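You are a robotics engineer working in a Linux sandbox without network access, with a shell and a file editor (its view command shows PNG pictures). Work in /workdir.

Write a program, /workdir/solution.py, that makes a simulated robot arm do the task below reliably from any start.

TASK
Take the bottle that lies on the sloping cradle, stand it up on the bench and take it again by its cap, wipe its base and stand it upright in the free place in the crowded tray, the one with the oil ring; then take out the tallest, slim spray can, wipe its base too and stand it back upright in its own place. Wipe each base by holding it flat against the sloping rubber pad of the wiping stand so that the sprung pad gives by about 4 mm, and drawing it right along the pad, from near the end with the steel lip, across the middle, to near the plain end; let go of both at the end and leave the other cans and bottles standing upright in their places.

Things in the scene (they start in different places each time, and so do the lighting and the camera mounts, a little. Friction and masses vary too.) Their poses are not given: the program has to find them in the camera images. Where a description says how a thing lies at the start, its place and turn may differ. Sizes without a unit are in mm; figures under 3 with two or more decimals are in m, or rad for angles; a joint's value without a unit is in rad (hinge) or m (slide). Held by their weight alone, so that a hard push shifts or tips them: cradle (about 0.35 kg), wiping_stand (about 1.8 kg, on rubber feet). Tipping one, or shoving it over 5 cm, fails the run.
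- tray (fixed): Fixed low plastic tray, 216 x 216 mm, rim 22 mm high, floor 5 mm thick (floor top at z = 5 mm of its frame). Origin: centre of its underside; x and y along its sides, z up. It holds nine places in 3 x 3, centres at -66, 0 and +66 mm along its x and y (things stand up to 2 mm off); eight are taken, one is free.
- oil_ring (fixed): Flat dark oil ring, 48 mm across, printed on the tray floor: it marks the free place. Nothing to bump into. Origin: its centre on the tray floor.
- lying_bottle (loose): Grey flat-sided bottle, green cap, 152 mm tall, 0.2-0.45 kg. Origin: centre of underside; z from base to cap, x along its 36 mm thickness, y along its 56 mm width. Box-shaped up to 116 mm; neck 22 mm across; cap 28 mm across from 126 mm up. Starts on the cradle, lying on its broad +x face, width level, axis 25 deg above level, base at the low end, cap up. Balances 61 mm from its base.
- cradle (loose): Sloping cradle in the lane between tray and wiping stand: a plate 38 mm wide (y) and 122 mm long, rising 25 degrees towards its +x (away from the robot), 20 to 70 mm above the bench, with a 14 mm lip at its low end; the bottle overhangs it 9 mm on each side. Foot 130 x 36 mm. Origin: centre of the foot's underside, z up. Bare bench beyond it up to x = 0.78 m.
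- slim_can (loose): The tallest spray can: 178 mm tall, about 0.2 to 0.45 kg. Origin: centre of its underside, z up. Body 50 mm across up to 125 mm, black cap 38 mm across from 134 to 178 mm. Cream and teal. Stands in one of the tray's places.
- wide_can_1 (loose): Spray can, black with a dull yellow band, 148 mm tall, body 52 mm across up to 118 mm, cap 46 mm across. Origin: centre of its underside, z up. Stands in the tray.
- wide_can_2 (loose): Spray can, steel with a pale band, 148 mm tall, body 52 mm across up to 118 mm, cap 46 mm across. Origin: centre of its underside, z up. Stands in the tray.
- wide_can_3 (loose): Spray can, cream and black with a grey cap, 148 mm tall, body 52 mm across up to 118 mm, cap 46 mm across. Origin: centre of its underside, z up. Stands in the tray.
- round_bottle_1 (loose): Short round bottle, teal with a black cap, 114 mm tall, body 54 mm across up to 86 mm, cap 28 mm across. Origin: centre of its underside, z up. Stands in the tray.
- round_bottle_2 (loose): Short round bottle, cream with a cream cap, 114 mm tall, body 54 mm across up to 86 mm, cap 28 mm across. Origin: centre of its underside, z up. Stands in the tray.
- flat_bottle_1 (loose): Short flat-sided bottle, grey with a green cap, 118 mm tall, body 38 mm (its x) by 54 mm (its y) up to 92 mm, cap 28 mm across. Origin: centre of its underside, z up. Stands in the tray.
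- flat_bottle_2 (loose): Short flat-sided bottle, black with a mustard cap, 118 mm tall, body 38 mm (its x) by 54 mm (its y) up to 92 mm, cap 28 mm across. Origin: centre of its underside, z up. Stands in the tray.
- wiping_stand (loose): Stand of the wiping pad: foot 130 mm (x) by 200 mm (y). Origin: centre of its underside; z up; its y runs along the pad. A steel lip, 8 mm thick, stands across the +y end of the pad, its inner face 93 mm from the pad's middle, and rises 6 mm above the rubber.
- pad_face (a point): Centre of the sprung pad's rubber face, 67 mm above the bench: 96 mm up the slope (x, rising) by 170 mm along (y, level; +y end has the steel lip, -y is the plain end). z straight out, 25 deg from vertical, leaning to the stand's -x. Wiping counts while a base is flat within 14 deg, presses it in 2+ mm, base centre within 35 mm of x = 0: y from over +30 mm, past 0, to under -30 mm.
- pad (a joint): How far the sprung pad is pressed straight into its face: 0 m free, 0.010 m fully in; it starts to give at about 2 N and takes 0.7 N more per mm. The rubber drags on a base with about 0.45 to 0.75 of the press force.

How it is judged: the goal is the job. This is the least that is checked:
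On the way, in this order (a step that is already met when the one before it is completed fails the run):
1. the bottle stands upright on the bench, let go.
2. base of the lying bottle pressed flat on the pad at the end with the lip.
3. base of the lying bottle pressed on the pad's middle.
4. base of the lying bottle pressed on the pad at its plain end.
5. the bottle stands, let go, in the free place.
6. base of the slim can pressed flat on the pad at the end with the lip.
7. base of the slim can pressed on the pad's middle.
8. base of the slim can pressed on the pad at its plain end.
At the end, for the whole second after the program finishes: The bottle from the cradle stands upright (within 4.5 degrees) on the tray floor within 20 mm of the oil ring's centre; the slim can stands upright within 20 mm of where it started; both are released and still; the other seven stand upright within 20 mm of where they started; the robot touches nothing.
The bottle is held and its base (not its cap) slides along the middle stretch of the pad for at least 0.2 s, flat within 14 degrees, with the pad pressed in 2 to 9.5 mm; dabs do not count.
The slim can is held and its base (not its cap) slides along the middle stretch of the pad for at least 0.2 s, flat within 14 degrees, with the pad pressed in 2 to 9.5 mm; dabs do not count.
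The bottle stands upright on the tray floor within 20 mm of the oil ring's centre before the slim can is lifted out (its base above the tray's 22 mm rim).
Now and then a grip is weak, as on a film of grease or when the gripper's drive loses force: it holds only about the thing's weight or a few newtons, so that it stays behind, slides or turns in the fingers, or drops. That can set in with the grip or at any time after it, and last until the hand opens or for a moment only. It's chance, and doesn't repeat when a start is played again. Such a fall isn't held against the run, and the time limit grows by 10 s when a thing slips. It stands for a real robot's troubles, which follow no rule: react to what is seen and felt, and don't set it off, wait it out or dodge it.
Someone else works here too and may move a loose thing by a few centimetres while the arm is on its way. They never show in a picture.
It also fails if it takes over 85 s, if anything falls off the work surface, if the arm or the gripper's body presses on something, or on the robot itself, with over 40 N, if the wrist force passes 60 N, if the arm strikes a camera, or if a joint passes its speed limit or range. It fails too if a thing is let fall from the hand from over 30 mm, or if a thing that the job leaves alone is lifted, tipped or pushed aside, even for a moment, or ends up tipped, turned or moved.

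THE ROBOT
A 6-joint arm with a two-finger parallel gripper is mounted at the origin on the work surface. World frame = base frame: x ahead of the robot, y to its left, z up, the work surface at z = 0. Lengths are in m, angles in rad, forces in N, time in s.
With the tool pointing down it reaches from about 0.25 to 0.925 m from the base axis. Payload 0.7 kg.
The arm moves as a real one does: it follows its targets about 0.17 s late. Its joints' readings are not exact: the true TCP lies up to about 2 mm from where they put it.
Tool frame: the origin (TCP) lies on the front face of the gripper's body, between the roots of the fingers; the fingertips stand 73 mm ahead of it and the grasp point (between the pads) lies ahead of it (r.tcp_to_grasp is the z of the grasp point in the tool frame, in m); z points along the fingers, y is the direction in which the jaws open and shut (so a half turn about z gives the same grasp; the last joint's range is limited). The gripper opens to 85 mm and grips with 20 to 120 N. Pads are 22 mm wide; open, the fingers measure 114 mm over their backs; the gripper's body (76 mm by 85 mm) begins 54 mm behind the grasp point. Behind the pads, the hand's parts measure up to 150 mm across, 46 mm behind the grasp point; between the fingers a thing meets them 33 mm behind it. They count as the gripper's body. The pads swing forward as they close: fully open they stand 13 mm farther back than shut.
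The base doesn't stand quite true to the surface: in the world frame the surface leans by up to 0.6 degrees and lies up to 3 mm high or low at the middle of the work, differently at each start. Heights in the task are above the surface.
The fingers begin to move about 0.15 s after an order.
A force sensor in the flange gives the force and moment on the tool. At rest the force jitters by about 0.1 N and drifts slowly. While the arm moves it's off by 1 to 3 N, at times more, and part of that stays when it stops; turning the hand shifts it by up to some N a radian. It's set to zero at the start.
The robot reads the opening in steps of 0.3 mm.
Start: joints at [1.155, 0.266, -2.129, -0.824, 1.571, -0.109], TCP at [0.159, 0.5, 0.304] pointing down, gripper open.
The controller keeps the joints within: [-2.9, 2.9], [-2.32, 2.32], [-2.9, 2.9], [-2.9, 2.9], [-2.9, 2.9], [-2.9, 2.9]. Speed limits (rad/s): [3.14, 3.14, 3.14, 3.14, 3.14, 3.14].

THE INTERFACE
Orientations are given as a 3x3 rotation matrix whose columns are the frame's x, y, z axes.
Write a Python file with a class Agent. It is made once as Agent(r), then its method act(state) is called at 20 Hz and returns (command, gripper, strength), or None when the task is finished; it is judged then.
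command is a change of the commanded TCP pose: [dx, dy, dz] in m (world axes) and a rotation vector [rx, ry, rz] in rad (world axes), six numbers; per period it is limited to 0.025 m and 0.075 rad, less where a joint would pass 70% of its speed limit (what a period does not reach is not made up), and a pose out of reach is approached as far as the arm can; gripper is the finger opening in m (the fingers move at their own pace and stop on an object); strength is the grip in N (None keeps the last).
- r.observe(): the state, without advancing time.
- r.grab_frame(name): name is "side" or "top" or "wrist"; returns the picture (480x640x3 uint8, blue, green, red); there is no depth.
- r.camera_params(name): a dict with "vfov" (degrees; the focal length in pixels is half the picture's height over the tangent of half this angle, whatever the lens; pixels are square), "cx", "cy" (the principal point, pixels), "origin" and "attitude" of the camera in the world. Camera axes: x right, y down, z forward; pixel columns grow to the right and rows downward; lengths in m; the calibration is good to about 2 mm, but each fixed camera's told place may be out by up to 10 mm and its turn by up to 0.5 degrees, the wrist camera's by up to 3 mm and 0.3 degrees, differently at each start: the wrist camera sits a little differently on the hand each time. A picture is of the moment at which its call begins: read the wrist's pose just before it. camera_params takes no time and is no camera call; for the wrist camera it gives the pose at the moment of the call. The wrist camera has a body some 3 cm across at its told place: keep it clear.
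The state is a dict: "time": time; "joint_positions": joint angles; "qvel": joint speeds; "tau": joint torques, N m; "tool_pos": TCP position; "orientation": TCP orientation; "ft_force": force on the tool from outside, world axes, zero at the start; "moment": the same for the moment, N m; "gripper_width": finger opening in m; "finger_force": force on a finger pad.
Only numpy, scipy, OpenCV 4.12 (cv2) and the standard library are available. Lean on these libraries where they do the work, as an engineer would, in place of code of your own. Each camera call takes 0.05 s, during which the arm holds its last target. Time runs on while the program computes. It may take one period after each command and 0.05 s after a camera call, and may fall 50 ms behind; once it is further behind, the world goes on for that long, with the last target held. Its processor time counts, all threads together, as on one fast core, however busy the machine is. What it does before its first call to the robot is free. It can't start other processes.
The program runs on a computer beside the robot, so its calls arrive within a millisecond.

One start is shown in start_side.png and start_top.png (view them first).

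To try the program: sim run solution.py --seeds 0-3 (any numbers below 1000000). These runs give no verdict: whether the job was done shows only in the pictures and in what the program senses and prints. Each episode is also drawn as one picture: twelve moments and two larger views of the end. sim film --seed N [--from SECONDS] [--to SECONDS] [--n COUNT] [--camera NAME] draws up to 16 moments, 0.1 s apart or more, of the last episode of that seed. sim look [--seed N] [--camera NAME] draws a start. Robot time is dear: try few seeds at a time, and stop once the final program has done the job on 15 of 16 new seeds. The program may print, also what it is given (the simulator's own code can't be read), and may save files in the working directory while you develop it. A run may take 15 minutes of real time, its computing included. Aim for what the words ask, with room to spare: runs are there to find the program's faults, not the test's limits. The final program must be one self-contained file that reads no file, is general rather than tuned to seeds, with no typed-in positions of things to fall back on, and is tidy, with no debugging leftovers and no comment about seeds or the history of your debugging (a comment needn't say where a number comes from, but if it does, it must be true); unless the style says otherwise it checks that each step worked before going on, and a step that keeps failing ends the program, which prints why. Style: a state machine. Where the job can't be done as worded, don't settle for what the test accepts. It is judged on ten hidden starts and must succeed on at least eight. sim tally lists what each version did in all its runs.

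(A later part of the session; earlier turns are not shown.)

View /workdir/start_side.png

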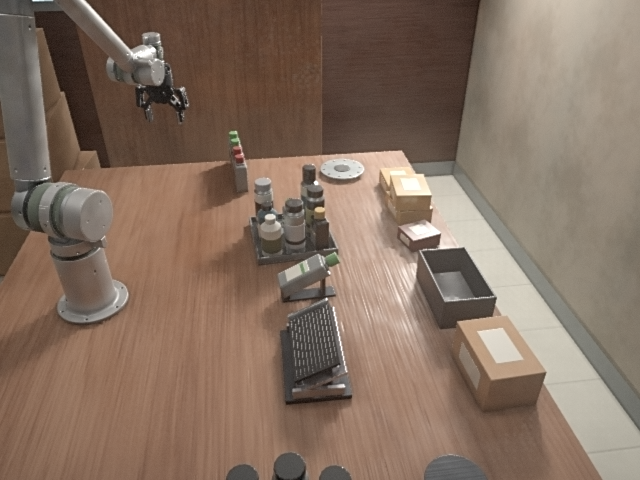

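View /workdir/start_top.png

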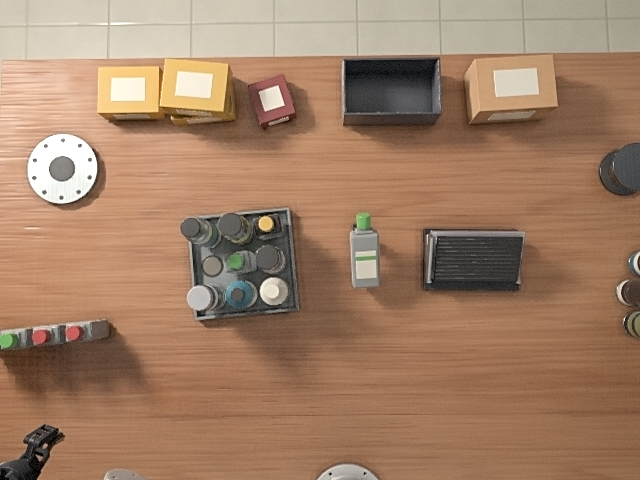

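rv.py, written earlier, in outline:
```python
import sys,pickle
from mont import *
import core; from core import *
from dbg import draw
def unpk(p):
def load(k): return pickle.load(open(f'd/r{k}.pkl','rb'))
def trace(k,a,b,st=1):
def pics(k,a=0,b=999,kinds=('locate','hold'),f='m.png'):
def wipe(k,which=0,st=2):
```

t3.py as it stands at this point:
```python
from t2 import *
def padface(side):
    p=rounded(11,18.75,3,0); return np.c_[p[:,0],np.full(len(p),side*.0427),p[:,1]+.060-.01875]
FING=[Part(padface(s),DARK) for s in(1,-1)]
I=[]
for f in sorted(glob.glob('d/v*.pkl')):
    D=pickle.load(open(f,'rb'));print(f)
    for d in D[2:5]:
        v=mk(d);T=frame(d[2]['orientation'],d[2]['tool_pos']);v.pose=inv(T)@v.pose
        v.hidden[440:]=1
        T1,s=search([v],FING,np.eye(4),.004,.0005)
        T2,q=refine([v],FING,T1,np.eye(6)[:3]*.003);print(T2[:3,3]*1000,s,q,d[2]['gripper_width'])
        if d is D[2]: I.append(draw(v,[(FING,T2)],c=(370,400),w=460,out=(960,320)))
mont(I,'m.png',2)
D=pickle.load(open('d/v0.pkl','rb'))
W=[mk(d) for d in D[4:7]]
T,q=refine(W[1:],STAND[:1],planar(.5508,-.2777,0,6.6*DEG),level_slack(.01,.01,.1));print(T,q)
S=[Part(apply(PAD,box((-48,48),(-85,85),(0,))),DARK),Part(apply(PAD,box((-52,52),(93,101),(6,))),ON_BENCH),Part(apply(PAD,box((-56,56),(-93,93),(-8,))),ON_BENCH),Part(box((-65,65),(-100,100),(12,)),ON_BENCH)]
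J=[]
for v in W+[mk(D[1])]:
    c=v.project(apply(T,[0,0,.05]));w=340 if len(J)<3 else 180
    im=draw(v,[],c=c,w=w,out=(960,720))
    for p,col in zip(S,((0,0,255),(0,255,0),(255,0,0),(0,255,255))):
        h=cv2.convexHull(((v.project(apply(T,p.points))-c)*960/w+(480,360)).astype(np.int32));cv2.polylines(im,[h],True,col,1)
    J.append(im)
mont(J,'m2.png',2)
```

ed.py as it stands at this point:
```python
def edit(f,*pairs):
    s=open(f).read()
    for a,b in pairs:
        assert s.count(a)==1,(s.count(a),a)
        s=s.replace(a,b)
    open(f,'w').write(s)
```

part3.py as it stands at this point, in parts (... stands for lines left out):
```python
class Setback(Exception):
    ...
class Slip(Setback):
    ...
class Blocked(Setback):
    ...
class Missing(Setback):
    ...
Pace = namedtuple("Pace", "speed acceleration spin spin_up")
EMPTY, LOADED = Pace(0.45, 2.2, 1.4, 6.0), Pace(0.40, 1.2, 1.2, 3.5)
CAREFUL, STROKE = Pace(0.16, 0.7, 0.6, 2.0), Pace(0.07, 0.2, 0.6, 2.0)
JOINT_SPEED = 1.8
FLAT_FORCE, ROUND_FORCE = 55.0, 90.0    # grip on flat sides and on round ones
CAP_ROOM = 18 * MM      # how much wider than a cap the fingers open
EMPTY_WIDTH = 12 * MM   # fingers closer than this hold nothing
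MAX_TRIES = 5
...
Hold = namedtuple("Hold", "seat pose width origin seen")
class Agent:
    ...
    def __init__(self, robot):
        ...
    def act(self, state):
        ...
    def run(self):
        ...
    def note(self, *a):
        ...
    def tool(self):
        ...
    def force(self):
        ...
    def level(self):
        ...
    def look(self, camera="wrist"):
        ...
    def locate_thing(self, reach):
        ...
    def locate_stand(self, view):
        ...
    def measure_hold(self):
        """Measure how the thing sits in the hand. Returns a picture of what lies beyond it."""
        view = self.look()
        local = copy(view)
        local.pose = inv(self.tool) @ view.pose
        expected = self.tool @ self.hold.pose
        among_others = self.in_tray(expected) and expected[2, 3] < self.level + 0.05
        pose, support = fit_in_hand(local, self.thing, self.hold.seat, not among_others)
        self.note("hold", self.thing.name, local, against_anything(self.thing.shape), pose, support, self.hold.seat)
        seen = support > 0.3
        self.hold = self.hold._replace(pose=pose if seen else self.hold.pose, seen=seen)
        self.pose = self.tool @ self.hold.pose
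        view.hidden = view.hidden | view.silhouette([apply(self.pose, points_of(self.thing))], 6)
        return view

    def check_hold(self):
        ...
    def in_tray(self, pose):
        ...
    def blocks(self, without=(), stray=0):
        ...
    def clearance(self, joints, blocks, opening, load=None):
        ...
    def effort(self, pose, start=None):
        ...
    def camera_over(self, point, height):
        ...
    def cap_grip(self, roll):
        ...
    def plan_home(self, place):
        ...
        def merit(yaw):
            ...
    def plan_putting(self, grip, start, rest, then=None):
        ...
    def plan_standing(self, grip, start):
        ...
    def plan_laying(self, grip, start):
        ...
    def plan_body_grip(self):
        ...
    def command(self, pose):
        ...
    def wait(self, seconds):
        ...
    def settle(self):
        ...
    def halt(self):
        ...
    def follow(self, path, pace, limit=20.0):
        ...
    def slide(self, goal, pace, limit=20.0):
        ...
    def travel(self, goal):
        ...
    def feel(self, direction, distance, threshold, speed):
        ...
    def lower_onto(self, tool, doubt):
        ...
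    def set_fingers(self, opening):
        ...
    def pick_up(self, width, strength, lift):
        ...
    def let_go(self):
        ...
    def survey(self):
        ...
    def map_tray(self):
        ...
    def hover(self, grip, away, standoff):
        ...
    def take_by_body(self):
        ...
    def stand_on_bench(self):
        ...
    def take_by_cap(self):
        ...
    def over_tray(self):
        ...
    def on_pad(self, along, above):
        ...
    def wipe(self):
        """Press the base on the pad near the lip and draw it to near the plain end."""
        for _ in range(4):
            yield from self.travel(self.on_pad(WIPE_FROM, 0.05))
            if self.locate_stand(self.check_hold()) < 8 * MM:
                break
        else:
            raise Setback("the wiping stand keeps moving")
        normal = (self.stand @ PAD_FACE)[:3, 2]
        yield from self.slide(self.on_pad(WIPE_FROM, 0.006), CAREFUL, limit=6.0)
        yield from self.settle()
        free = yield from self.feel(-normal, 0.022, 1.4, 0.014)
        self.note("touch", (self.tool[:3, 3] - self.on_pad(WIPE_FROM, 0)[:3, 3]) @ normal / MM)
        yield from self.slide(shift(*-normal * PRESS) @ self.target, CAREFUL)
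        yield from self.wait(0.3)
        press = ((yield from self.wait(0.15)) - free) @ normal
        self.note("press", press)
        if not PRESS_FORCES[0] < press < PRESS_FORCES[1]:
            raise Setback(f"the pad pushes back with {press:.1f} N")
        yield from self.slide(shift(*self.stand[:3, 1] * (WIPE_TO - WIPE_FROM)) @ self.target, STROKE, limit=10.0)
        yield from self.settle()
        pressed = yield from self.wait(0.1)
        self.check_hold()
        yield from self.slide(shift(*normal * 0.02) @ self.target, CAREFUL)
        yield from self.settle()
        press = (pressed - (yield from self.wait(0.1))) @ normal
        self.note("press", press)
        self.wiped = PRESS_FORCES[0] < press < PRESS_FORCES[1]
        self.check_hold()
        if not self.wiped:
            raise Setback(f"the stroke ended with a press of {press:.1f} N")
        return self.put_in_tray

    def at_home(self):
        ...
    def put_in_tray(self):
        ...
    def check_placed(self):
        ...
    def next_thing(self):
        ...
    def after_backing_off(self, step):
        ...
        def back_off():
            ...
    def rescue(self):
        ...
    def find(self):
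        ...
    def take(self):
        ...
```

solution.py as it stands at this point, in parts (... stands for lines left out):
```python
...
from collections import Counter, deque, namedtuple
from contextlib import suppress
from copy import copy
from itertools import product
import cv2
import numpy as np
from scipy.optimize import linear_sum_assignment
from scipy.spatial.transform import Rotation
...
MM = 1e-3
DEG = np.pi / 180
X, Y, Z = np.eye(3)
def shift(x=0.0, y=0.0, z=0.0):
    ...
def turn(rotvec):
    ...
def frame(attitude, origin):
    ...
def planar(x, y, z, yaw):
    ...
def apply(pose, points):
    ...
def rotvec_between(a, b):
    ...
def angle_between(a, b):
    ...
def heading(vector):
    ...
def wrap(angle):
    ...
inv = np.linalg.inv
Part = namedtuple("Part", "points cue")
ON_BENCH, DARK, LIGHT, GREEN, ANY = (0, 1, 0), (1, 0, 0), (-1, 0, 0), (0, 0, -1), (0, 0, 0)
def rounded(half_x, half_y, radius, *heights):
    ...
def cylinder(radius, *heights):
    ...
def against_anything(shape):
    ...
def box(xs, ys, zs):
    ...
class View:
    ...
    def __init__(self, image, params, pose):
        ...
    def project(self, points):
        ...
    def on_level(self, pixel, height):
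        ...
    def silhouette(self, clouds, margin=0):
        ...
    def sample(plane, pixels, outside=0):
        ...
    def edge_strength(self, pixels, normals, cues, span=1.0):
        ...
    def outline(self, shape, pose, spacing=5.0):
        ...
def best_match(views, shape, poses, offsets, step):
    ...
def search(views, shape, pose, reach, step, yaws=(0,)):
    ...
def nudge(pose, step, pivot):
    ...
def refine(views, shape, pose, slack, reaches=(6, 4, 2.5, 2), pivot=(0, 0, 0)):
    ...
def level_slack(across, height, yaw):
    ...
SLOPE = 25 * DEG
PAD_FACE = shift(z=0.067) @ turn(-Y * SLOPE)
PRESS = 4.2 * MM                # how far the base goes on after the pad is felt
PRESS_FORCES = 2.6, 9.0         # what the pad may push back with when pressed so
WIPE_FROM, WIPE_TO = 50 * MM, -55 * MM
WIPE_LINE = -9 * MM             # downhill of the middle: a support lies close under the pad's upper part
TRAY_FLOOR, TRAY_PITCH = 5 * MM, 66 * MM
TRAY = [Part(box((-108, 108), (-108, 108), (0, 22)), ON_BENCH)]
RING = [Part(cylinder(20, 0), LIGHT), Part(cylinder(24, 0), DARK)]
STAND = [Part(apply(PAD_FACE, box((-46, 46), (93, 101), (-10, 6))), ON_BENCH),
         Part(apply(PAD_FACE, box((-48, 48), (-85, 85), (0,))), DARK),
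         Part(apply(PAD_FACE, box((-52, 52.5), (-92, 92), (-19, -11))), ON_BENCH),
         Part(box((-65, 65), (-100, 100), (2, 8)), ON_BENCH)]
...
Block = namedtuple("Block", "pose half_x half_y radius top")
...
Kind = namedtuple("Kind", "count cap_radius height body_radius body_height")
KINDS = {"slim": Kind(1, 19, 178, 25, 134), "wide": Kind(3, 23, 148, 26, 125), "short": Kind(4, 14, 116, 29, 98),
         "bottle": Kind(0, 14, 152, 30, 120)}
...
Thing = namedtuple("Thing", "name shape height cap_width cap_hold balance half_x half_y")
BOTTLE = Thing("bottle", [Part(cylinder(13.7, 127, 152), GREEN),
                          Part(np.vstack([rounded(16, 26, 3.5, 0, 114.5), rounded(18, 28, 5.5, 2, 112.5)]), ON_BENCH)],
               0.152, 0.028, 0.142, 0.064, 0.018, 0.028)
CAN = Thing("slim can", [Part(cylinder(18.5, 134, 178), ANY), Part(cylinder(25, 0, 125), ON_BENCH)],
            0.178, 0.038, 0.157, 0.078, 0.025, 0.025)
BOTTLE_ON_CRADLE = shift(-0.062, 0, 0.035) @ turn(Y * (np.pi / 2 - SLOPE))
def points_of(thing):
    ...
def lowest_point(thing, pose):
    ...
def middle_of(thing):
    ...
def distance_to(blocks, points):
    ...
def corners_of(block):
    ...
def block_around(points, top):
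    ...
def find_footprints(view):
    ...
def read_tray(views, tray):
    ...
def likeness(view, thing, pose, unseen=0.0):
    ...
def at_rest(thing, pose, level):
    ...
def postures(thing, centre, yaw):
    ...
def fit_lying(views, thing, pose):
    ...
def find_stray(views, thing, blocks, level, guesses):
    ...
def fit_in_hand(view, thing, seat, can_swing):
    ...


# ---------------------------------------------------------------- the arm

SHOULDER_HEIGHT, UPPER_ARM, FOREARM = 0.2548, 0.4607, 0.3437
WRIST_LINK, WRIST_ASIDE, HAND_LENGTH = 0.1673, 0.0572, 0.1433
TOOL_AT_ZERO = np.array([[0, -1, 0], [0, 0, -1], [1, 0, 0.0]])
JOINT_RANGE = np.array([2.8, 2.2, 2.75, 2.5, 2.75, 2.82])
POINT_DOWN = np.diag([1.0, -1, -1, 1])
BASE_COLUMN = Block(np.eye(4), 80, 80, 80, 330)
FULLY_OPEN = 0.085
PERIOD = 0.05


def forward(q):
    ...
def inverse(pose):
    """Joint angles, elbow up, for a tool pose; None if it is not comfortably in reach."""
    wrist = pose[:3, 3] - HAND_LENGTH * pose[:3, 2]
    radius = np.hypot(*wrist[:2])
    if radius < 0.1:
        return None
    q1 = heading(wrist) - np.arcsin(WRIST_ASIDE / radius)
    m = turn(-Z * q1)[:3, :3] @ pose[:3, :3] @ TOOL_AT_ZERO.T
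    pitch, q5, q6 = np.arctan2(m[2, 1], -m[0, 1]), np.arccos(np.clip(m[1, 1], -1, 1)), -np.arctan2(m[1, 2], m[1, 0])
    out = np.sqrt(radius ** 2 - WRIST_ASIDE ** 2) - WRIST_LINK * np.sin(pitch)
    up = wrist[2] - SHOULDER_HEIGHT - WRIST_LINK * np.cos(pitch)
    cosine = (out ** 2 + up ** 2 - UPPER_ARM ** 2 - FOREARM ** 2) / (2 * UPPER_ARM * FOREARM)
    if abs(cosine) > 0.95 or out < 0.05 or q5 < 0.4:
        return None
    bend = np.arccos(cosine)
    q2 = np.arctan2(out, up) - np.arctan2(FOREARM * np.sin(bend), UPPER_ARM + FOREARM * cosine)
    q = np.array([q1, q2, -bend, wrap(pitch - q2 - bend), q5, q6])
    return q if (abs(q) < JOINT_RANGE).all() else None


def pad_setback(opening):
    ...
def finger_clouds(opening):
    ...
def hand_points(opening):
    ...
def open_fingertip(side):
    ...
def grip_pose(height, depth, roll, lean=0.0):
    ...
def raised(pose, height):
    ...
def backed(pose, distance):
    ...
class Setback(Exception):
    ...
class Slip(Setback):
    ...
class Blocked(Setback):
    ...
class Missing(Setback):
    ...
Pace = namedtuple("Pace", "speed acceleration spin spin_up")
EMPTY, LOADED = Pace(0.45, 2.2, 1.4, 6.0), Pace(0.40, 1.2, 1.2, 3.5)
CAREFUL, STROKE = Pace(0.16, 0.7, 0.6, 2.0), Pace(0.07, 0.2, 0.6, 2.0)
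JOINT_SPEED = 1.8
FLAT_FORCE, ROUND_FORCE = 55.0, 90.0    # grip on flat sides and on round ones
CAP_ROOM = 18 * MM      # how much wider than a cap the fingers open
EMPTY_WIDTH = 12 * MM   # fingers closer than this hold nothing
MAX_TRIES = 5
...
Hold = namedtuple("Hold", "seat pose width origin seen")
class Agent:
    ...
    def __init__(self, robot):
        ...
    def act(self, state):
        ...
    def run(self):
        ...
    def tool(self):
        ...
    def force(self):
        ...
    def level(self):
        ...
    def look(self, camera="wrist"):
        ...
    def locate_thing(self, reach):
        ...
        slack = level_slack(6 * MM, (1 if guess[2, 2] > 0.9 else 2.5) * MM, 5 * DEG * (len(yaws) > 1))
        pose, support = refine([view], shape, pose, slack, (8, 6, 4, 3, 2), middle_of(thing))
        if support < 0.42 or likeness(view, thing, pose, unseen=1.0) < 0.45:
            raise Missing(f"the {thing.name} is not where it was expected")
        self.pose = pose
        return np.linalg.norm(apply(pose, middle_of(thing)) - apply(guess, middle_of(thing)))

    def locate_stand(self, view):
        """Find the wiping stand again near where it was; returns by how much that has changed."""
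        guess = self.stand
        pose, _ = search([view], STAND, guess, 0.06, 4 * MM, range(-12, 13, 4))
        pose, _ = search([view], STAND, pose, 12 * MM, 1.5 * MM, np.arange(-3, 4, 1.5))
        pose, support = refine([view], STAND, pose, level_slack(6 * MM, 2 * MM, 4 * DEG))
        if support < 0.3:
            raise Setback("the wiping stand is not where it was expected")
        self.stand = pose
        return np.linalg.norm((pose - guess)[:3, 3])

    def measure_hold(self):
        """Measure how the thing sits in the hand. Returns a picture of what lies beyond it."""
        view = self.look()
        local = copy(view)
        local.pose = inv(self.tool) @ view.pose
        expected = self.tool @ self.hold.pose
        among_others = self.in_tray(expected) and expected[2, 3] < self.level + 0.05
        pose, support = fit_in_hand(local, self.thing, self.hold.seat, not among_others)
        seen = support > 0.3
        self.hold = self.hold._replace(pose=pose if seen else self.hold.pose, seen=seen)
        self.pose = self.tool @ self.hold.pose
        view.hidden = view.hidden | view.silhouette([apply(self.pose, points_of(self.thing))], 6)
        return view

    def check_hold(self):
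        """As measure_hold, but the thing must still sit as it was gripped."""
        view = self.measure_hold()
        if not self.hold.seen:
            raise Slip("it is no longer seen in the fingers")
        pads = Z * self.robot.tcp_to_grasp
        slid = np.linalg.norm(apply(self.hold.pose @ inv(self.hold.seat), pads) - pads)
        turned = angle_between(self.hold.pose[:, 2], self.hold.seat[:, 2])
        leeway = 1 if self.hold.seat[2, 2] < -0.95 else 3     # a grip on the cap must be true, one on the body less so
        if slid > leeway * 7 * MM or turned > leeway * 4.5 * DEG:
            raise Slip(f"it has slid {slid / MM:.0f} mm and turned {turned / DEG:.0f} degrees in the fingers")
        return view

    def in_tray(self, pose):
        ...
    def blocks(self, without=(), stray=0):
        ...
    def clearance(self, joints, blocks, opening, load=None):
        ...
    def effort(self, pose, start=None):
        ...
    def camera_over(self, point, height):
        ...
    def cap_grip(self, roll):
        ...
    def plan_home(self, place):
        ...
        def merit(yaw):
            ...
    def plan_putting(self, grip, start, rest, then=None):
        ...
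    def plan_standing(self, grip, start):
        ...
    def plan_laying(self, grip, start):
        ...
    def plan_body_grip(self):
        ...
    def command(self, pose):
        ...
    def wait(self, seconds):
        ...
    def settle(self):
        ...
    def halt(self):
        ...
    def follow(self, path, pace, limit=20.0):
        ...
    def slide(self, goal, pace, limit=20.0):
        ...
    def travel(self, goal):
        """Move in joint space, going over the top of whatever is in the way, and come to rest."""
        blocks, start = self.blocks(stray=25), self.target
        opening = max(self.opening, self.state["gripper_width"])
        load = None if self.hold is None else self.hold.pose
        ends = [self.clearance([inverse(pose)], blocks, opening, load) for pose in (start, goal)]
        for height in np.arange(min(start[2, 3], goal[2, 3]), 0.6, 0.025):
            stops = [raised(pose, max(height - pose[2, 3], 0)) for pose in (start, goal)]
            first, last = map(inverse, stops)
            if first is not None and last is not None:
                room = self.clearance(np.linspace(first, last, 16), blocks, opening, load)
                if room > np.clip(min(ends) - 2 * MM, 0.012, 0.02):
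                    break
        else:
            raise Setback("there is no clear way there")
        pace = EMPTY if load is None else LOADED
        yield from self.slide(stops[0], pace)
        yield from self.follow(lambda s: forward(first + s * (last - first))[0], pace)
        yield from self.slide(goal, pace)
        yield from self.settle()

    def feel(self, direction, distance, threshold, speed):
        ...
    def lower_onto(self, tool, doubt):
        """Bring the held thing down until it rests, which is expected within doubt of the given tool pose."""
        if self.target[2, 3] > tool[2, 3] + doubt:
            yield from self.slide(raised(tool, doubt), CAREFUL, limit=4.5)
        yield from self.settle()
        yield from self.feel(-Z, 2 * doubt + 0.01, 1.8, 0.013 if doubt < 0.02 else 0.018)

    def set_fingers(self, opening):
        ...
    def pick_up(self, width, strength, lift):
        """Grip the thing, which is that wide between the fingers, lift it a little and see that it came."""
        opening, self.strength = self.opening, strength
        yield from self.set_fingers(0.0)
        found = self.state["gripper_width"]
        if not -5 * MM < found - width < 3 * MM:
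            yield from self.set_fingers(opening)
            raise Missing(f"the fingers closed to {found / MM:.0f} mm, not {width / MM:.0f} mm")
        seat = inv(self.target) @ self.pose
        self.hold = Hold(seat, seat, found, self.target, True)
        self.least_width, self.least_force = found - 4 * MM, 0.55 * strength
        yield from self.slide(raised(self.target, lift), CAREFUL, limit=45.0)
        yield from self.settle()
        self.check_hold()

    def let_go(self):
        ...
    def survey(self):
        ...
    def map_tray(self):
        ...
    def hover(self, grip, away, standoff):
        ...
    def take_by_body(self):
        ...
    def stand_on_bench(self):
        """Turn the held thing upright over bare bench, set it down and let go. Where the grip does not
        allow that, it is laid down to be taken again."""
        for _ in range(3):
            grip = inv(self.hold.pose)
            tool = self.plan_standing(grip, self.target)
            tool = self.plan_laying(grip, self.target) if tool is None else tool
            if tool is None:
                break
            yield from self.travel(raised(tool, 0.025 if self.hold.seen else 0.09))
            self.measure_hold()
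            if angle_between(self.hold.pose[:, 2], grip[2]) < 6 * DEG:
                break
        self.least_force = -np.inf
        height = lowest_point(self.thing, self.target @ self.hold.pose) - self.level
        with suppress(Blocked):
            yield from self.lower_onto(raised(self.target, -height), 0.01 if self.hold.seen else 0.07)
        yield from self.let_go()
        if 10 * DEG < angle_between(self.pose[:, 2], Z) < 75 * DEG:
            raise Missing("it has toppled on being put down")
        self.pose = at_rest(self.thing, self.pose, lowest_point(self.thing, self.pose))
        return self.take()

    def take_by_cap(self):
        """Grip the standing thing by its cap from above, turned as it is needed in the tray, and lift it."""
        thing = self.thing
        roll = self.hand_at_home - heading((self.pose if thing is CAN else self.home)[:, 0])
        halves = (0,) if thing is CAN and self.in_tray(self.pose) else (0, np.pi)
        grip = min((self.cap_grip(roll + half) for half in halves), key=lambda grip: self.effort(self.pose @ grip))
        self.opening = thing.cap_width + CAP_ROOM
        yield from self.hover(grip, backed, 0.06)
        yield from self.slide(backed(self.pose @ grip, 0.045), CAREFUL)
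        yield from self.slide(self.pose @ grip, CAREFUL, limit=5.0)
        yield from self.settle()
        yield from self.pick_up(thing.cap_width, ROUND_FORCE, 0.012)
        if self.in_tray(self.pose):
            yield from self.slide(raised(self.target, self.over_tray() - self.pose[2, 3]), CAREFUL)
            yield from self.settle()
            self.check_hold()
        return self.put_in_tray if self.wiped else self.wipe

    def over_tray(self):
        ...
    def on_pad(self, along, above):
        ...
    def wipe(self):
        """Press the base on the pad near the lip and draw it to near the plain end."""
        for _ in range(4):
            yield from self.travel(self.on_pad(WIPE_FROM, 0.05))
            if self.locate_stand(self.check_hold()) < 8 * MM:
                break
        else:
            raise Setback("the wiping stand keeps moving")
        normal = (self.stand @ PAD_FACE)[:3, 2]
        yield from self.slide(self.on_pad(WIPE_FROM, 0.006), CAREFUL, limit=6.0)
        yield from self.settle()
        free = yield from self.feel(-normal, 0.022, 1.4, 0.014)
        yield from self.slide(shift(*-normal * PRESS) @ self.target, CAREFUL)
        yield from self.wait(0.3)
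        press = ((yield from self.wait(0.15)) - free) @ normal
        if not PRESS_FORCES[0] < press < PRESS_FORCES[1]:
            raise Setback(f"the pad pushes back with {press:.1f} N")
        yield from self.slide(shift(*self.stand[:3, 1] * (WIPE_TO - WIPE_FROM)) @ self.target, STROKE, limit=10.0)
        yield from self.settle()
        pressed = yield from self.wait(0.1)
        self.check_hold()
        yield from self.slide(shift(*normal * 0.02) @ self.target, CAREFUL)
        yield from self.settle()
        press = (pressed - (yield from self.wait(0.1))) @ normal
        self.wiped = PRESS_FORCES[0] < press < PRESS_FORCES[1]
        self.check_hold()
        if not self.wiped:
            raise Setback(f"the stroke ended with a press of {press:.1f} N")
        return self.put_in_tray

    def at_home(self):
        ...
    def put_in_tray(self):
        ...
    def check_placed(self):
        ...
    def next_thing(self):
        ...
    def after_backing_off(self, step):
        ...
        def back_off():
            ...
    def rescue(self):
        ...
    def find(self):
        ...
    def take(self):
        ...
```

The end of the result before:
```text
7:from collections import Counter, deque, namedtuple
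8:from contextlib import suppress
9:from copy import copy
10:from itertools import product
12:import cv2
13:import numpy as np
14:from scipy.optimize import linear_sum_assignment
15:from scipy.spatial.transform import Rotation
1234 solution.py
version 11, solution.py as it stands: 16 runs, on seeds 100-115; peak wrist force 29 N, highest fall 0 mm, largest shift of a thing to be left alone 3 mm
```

```bash
cd /workdir && sim film --seed 105 --from 21.9 --to 24.0 --n 4 --camera wrist;  sim film --seed 105 --from 21.9 --to 26.4 --n 4 --camera top; sim film --seed 105 --from 44 --to 48 --n 4 --camera wrist
```

```text
picture: /workdir/pics/part_5_105.png
picture: /workdir/pics/part_6_105.png
picture: /workdir/pics/part_7_105.png
```

View /workdir/pics/part_5_105.png

View /workdir/pics/part_6_105.png

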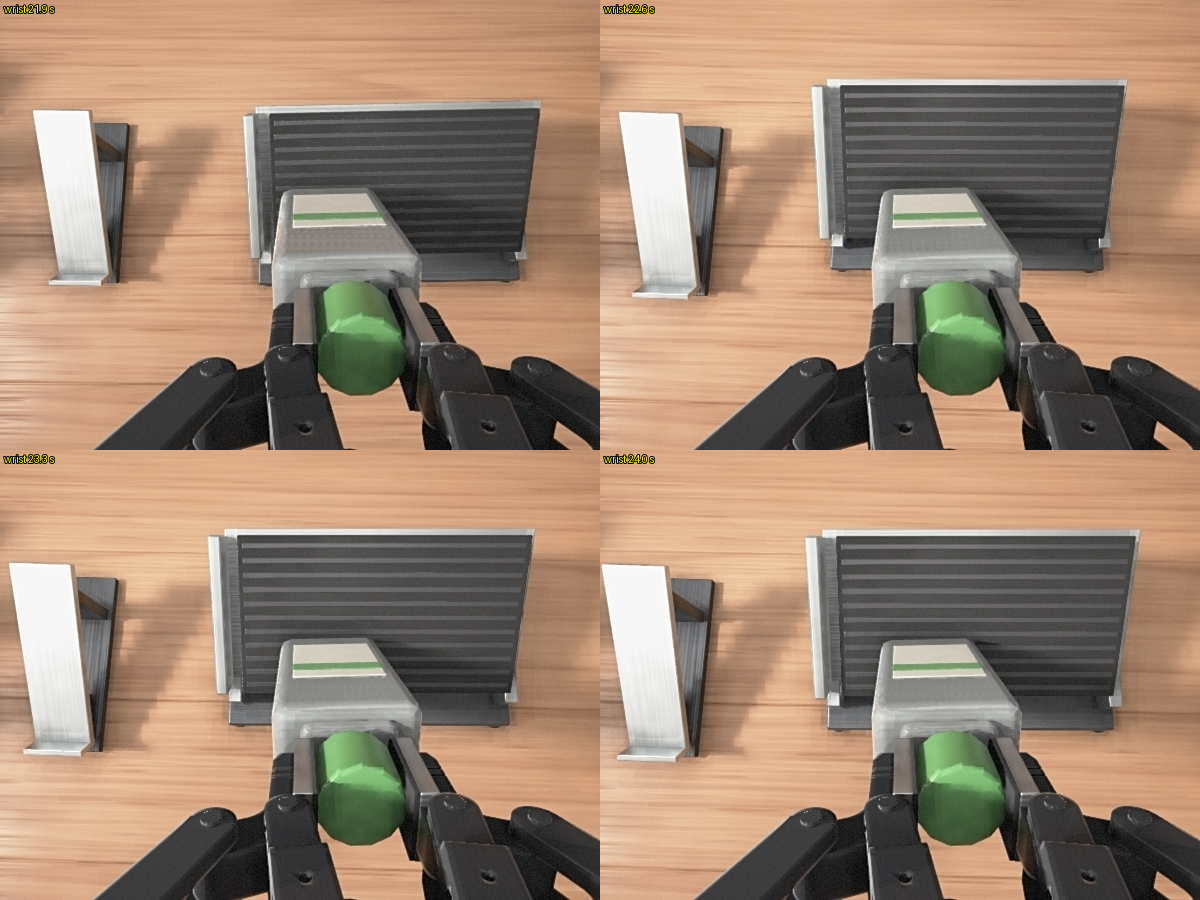

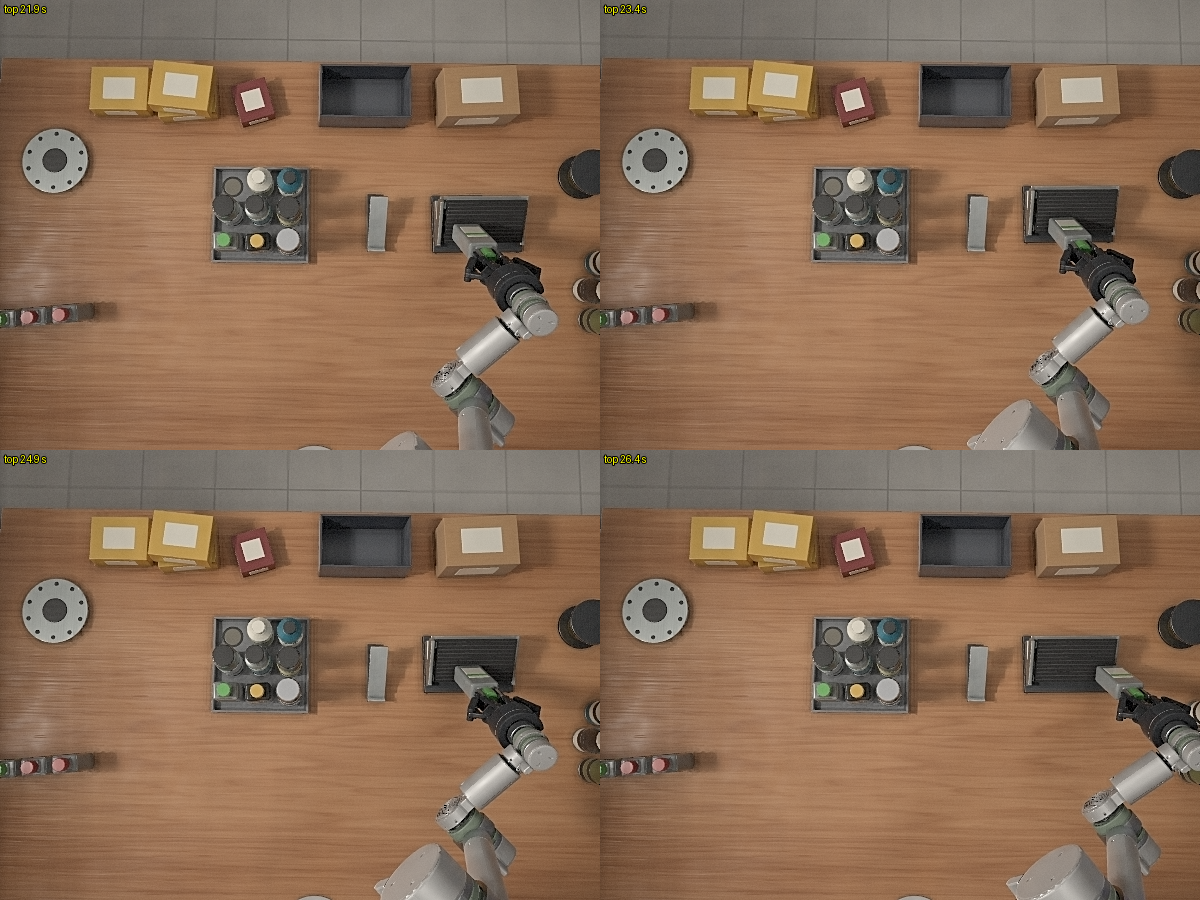

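```bash
cd /workdir && cat > t3.py <<'E'
from rv import *
import glob,time
A=Agent.__new__(Agent)
for f in sorted(glob.glob('d/r*.pkl')):
    k=f[3:-4]; L,N=load(k); T=np.array([l['time'] for l in L]); out=[]; st=None
    for n in N:
        if n[0]=='locate' and n[2]=='stand': st=n
        if n[0]=='hold' and st is not None and 1<n[1]-st[1]<7:
            l=L[np.argmin(abs(T-n[1]+.05))]
            if l['step']!='wipe': continue
            tool=frame(l['orientation'],l['tool_pos']); v=unpk(n[3]); v.pose=tool@v.pose
            th=BOTTLE if n[2]=='bottle' else CAN
            v.hidden=v.hidden|v.silhouette([apply(tool@n[5],points_of(th))],6)
            A.stand=st[5]; sup=[]; A.note=lambda *a: sup.append(a[5]); t=time.process_time()
            try: d=A.locate_stand(v)/MM
            except Setback: d=-1
            out.append(f"{d:.1f}/{sup[0]:.2f}")
    print(k,*out,f"{time.process_time()-t:.2f}s")
core.JOINT_RANGE[2]=2.87
for x,y in ((.48,.15),(.47,.15),(.47,.12),(.46,.12),(.46,.15),(.45,.15)):
    for th in BOTTLE,CAN:
        q=inverse(planar(x,y,0,0)@PAD_FACE@shift(WIPE_LINE,-.055,.016)@grip_pose(th.cap_hold,.054,0))
        print(x,y,th.name,None if q is None else (q,forward(q)[1][2],distance_to([BASE_COLUMN],forward(q)[1]).min()-.06))
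E
python3 t3.py; cat fin.py rec.py
```

```text
import re
s=open('core.py').read()
s=s.replace("    def note(self, *a):\n        pass\n\n","")
s=re.sub(r"^ +self\.note\(.*\n","",s,flags=re.M)
open('solution.py','w').write('''"""Stand the bottle up, wipe its base and put it in the tray; then wipe the slim can and put it back.

Things are found by laying the outlines of their known shapes on the edges in the pictures: roughly
with the top camera, then with the wrist camera just before each contact. Surfaces are met by feel.
The grip is watched throughout; a thing that slips is put down, or looked for, and taken again.
"""
'''+s)


import pickle, time as _t
np.set_printoptions(precision=1, suppress=True, linewidth=160)
INJECT = []
_Base = Agent
class Agent(_Base):
    def __init__(s, r):
        s.L = []; s.N = []; s.key = None; s.cur=None; s.inj=None; s.t0=None; s.line=''
        _Base.__init__(s, r)
    def say(s, x): s.line += ' | ' + x
    def note(s, kind, *a):
        t = s.state['time']
        pk = lambda v: (v.image, v.pose.copy(), v.focal, v.centre, np.packbits(v.hidden))
        if kind in ('locate', 'hold'):
            name, v, shape, pose, sup, guess = a
            if s.key is None: s.key = int(v.image.sum() % 100000)
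            s.N.append((kind, t, name, pk(v), [tuple(p) for p in shape], pose, sup, guess, s.tool, s.state['gripper_width']))
            d = (pose - guess)[:3, 3] / MM; w = rotvec_between(guess, pose) / DEG
            s.say(f'{kind[0]}:{name[:3]} {sup:.2f} {np.linalg.norm(d):.0f}mm {np.linalg.norm(w):.0f}d')
        elif kind == 'tray':
            s.N.append((kind, t, [pk(v) for v in a[0]], *a[1:]))
        elif kind == 'find':
            s.N.append((kind, t, [pk(v) for v in a[0]], a[1], [tuple(b) for b in a[2]], *a[3:]))
            print(f'  {t:.1f} find', None if a[1] is None else (a[1][:3,3]/MM, a[1][:3,2].round(2).tolist()))
        else: s.say(f'{kind} {np.array(a)}')
    def act(s, st):
        try: out = _Base.act(s, st)
        except Exception:
            import traceback; print(traceback.format_exc()); out = None
        g = s.program.gi_yieldfrom; n = g.__name__ if g is not None else None
        if n != s.cur: s.cur = n; print(s.line); s.line = f"{st['time']:.1f} {n}" 
        if INJECT and out is not None:
            if s.inj is None:
                import os; c = 0
                while True:
                    try: os.close(os.open(f'/workdir/d/lock{c}', os.O_CREAT | os.O_EXCL)); break
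                    except FileExistsError: c += 1
                s.inj = INJECT[c % len(INJECT)]; print('INJECT', s.inj)
            stepn, th, delay, dur, gap = s.inj
            if s.t0 is None and n == stepn and s.thing.name == th: s.t0 = st['time'] + delay
            if s.t0 is not None and s.t0 <= st['time'] < s.t0 + dur and s.hold is not None:
                out = (out[0], s.hold.width + gap, 20 if gap < 0 else out[2])
        s.L.append(dict(st, target=s.target, step=n, held=s.hold is not None, opening=s.opening))
        if out is None or (st['time'] > 84 and len(s.L) % 20 == 0):
            pickle.dump((s.L, s.N), open(f'/workdir/d/r{s.key}.pkl', 'wb')); print('key', s.key)
        return out
Traceback (most recent call last):
  File "/workdir/t3.py", line 18, in <module>
    print(k,*out,f"{time.process_time()-t:.2f}s")
                                        ^
NameError: name 't' is not defined. Did you mean: 'T'?
```

```bash
cd /workdir && sed -i 's/^A=Agent.__new__(Agent)/A=Agent.__new__(Agent); t=0/' t3.py && python3 t3.py
```

```text
11884 1.13s
12944 2.0/0.63 0.9/0.70 1.4/0.65 0.4/0.65 0.27s
17798 1.4/0.52 2.7/0.52 1.0/0.53 0.3/0.53 0.31s
18229 5.1/0.60 0.6/0.67 0.7/0.75 0.26s
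19601 0.7/0.77 3.3/0.66 1.0/0.66 0.7/0.58 1.1/0.66 0.23s
21993 0.9/0.70 1.0/0.50 1.6/0.49 1.5/0.52 1.8/0.49 0.29s
24707 6.3/0.72 2.3/0.71 0.6/0.70 3.5/0.69 1.0/0.66 0.37s
24941 0.3/0.78 2.9/0.67 0.8/0.66 4.1/0.70 1.0/0.69 0.19s
26782 5.1/0.70 1.3/0.66 3.2/0.62 0.6/0.64 0.30s
27239 2.3/0.72 0.7/0.69 2.6/0.65 0.7/0.68 0.34s
40917 4.2/0.60 1.2/0.74 2.9/0.58 1.3/0.69 0.35s
46516 1.3/0.66 1.6/0.65 1.2/0.61 1.9/0.57 0.35s
50864 2.5/0.56 0.7/0.54 3.0/0.54 0.7/0.53 0.22s
51159 2.5/0.57 1.2/0.70 2.2/0.62 1.1/0.66 0.22s
52515 2.6/0.55 1.4/0.57 2.1/0.55 1.2/0.59 0.33s
55618 3.0/0.60 1.2/0.70 3.4/0.57 1.7/0.64 0.26s
5831 0.5/0.75 4.0/0.70 1.2/0.72 3.6/0.72 1.2/0.67 0.23s
6771 0.7/0.75 1.5/0.70 0.7/0.63 1.3/0.67 0.7/0.64 0.24s
70155 0.26s
7483 0.29s
76121 0.31s
76323 1.0/0.56 1.7/0.52 1.6/0.51 2.8/0.50 0.24s
77268 0.8/0.78 2.7/0.64 1.1/0.69 3.0/0.63 1.2/0.66 0.25s
78460 2.0/0.63 0.8/0.57 1.7/0.61 0.5/0.53 0.20s
78646 1.7/0.64 0.3/0.65 1.8/0.60 0.8/0.60 0.26s
80613 0.8/0.78 1.8/0.61 1.2/0.70 0.26s
83056 1.2/0.58 0.4/0.53 1.9/0.54 0.7/0.54 0.22s
83392 1.9/0.62 0.7/0.58 0.29s
0.48 0.15 bottle (array([ 0.12,  0.52, -2.77, -2.15,  1.52,  0.11]), array([0.18, 0.02, 0.31]), np.float64(0.03870184661780397))
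0.48 0.15 slim can (array([ 0.12,  0.44, -2.77, -2.08,  1.52,  0.11]), array([0.17, 0.02, 0.33]), np.float64(0.03252791826924992))
0.47 0.15 bottle (array([ 0.12,  0.53, -2.8 , -2.19,  1.52,  0.11]), array([0.17, 0.02, 0.31]), np.float64(0.028965545946273208))
0.47 0.15 slim can (array([ 0.12,  0.45, -2.8 , -2.11,  1.52,  0.11]), array([0.16, 0.02, 0.33]), np.float64(0.022801809827073277))
0.47 0.12 bottle (array([ 0.02,  0.54, -2.82, -2.23,  1.56,  0.02]), array([0.16, 0.  , 0.31]), np.float64(0.02157853407177618))
0.47 0.12 slim can None
0.46 0.12 bottle None
0.46 0.12 slim can None
0.46 0.15 bottle None
0.46 0.15 slim can None
0.45 0.15 bottle None
0.45 0.15 slim can None
```

```bash
cd /workdir && cp solution.py solution_v11.bak && python3 - <<'E'
from ed import edit
edit('part2.py',("[2.8, 2.2, 2.75, 2.5, 2.75, 2.82]","[2.8, 2.2, 2.85, 2.5, 2.75, 2.82]"),
("if abs(cosine) > 0.95 or out","if not -1 < cosine < 0.95 or out"))
edit('part3.py',
('''    def locate_stand(self, view):
        """Find the wiping stand again near where it was; returns by how much that has changed."""
        guess = self.stand
''','''    def locate_stand(self):
        """Find the wiping stand again, looking past the held thing; returns by how much it has moved."""
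        view, guess = self.look(), self.stand
        view.hidden |= view.silhouette([apply(self.tool @ self.hold.pose, points_of(self.thing))], 6)
'''),
('''    def measure_hold(self):
        """Measure how the thing sits in the hand. Returns a picture of what lies beyond it."""
        view = self.look()
        local = copy(view)
        local.pose = inv(self.tool) @ view.pose
''','''    def check_stand(self):
        """The wiping stand must still be where it was last seen."""
        moved = self.locate_stand()
        if moved > 7 * MM:
            raise Setback(f"the wiping stand has moved by {moved / MM:.0f} mm")

    def measure_hold(self):
        """Measure how the thing sits in the hand."""
        view = self.look()
        view.pose = inv(self.tool) @ view.pose
'''),
("fit_in_hand(local, self","fit_in_hand(view, self"),
('self.thing.name, local, against','self.thing.name, view, against'),
('''        view.hidden = view.hidden | view.silhouette([apply(self.pose, points_of(self.thing))], 6)
        return view
''',''),
("        view = self.measure_hold()\n","        self.measure_hold()\n"),
('''degrees in the fingers")
        return view
''','''degrees in the fingers")
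'''),
('''            if self.locate_stand(self.check_hold()) < 8 * MM:
''','''            self.check_hold()
            if self.locate_stand() < 8 * MM:
'''),
('''        yield from self.settle()
        free = yield from self.feel(-normal''','''        yield from self.settle()
        self.check_stand()
        free = yield from self.feel(-normal'''),
('''        self.note("press", press)
        self.wiped =''','''        self.note("press", press)
        self.check_stand()
        self.wiped ='''))
E
grep -n 'copy' vis.py part2.py part3.py; grep -n 'hidden' vis.py
```

```text
vis.py:3:from copy import copy
108:        self.hidden = np.ones(image.shape[:2], np.uint8)
109:        self.hidden[4:-4, 4:-4] = 0
121:        mask = np.zeros_like(self.hidden)
139:        return strength * (self.sample(self.hidden, pixels, 1) == 0)
159:            keep = self.sample(self.hidden, at, 1) == 0
```

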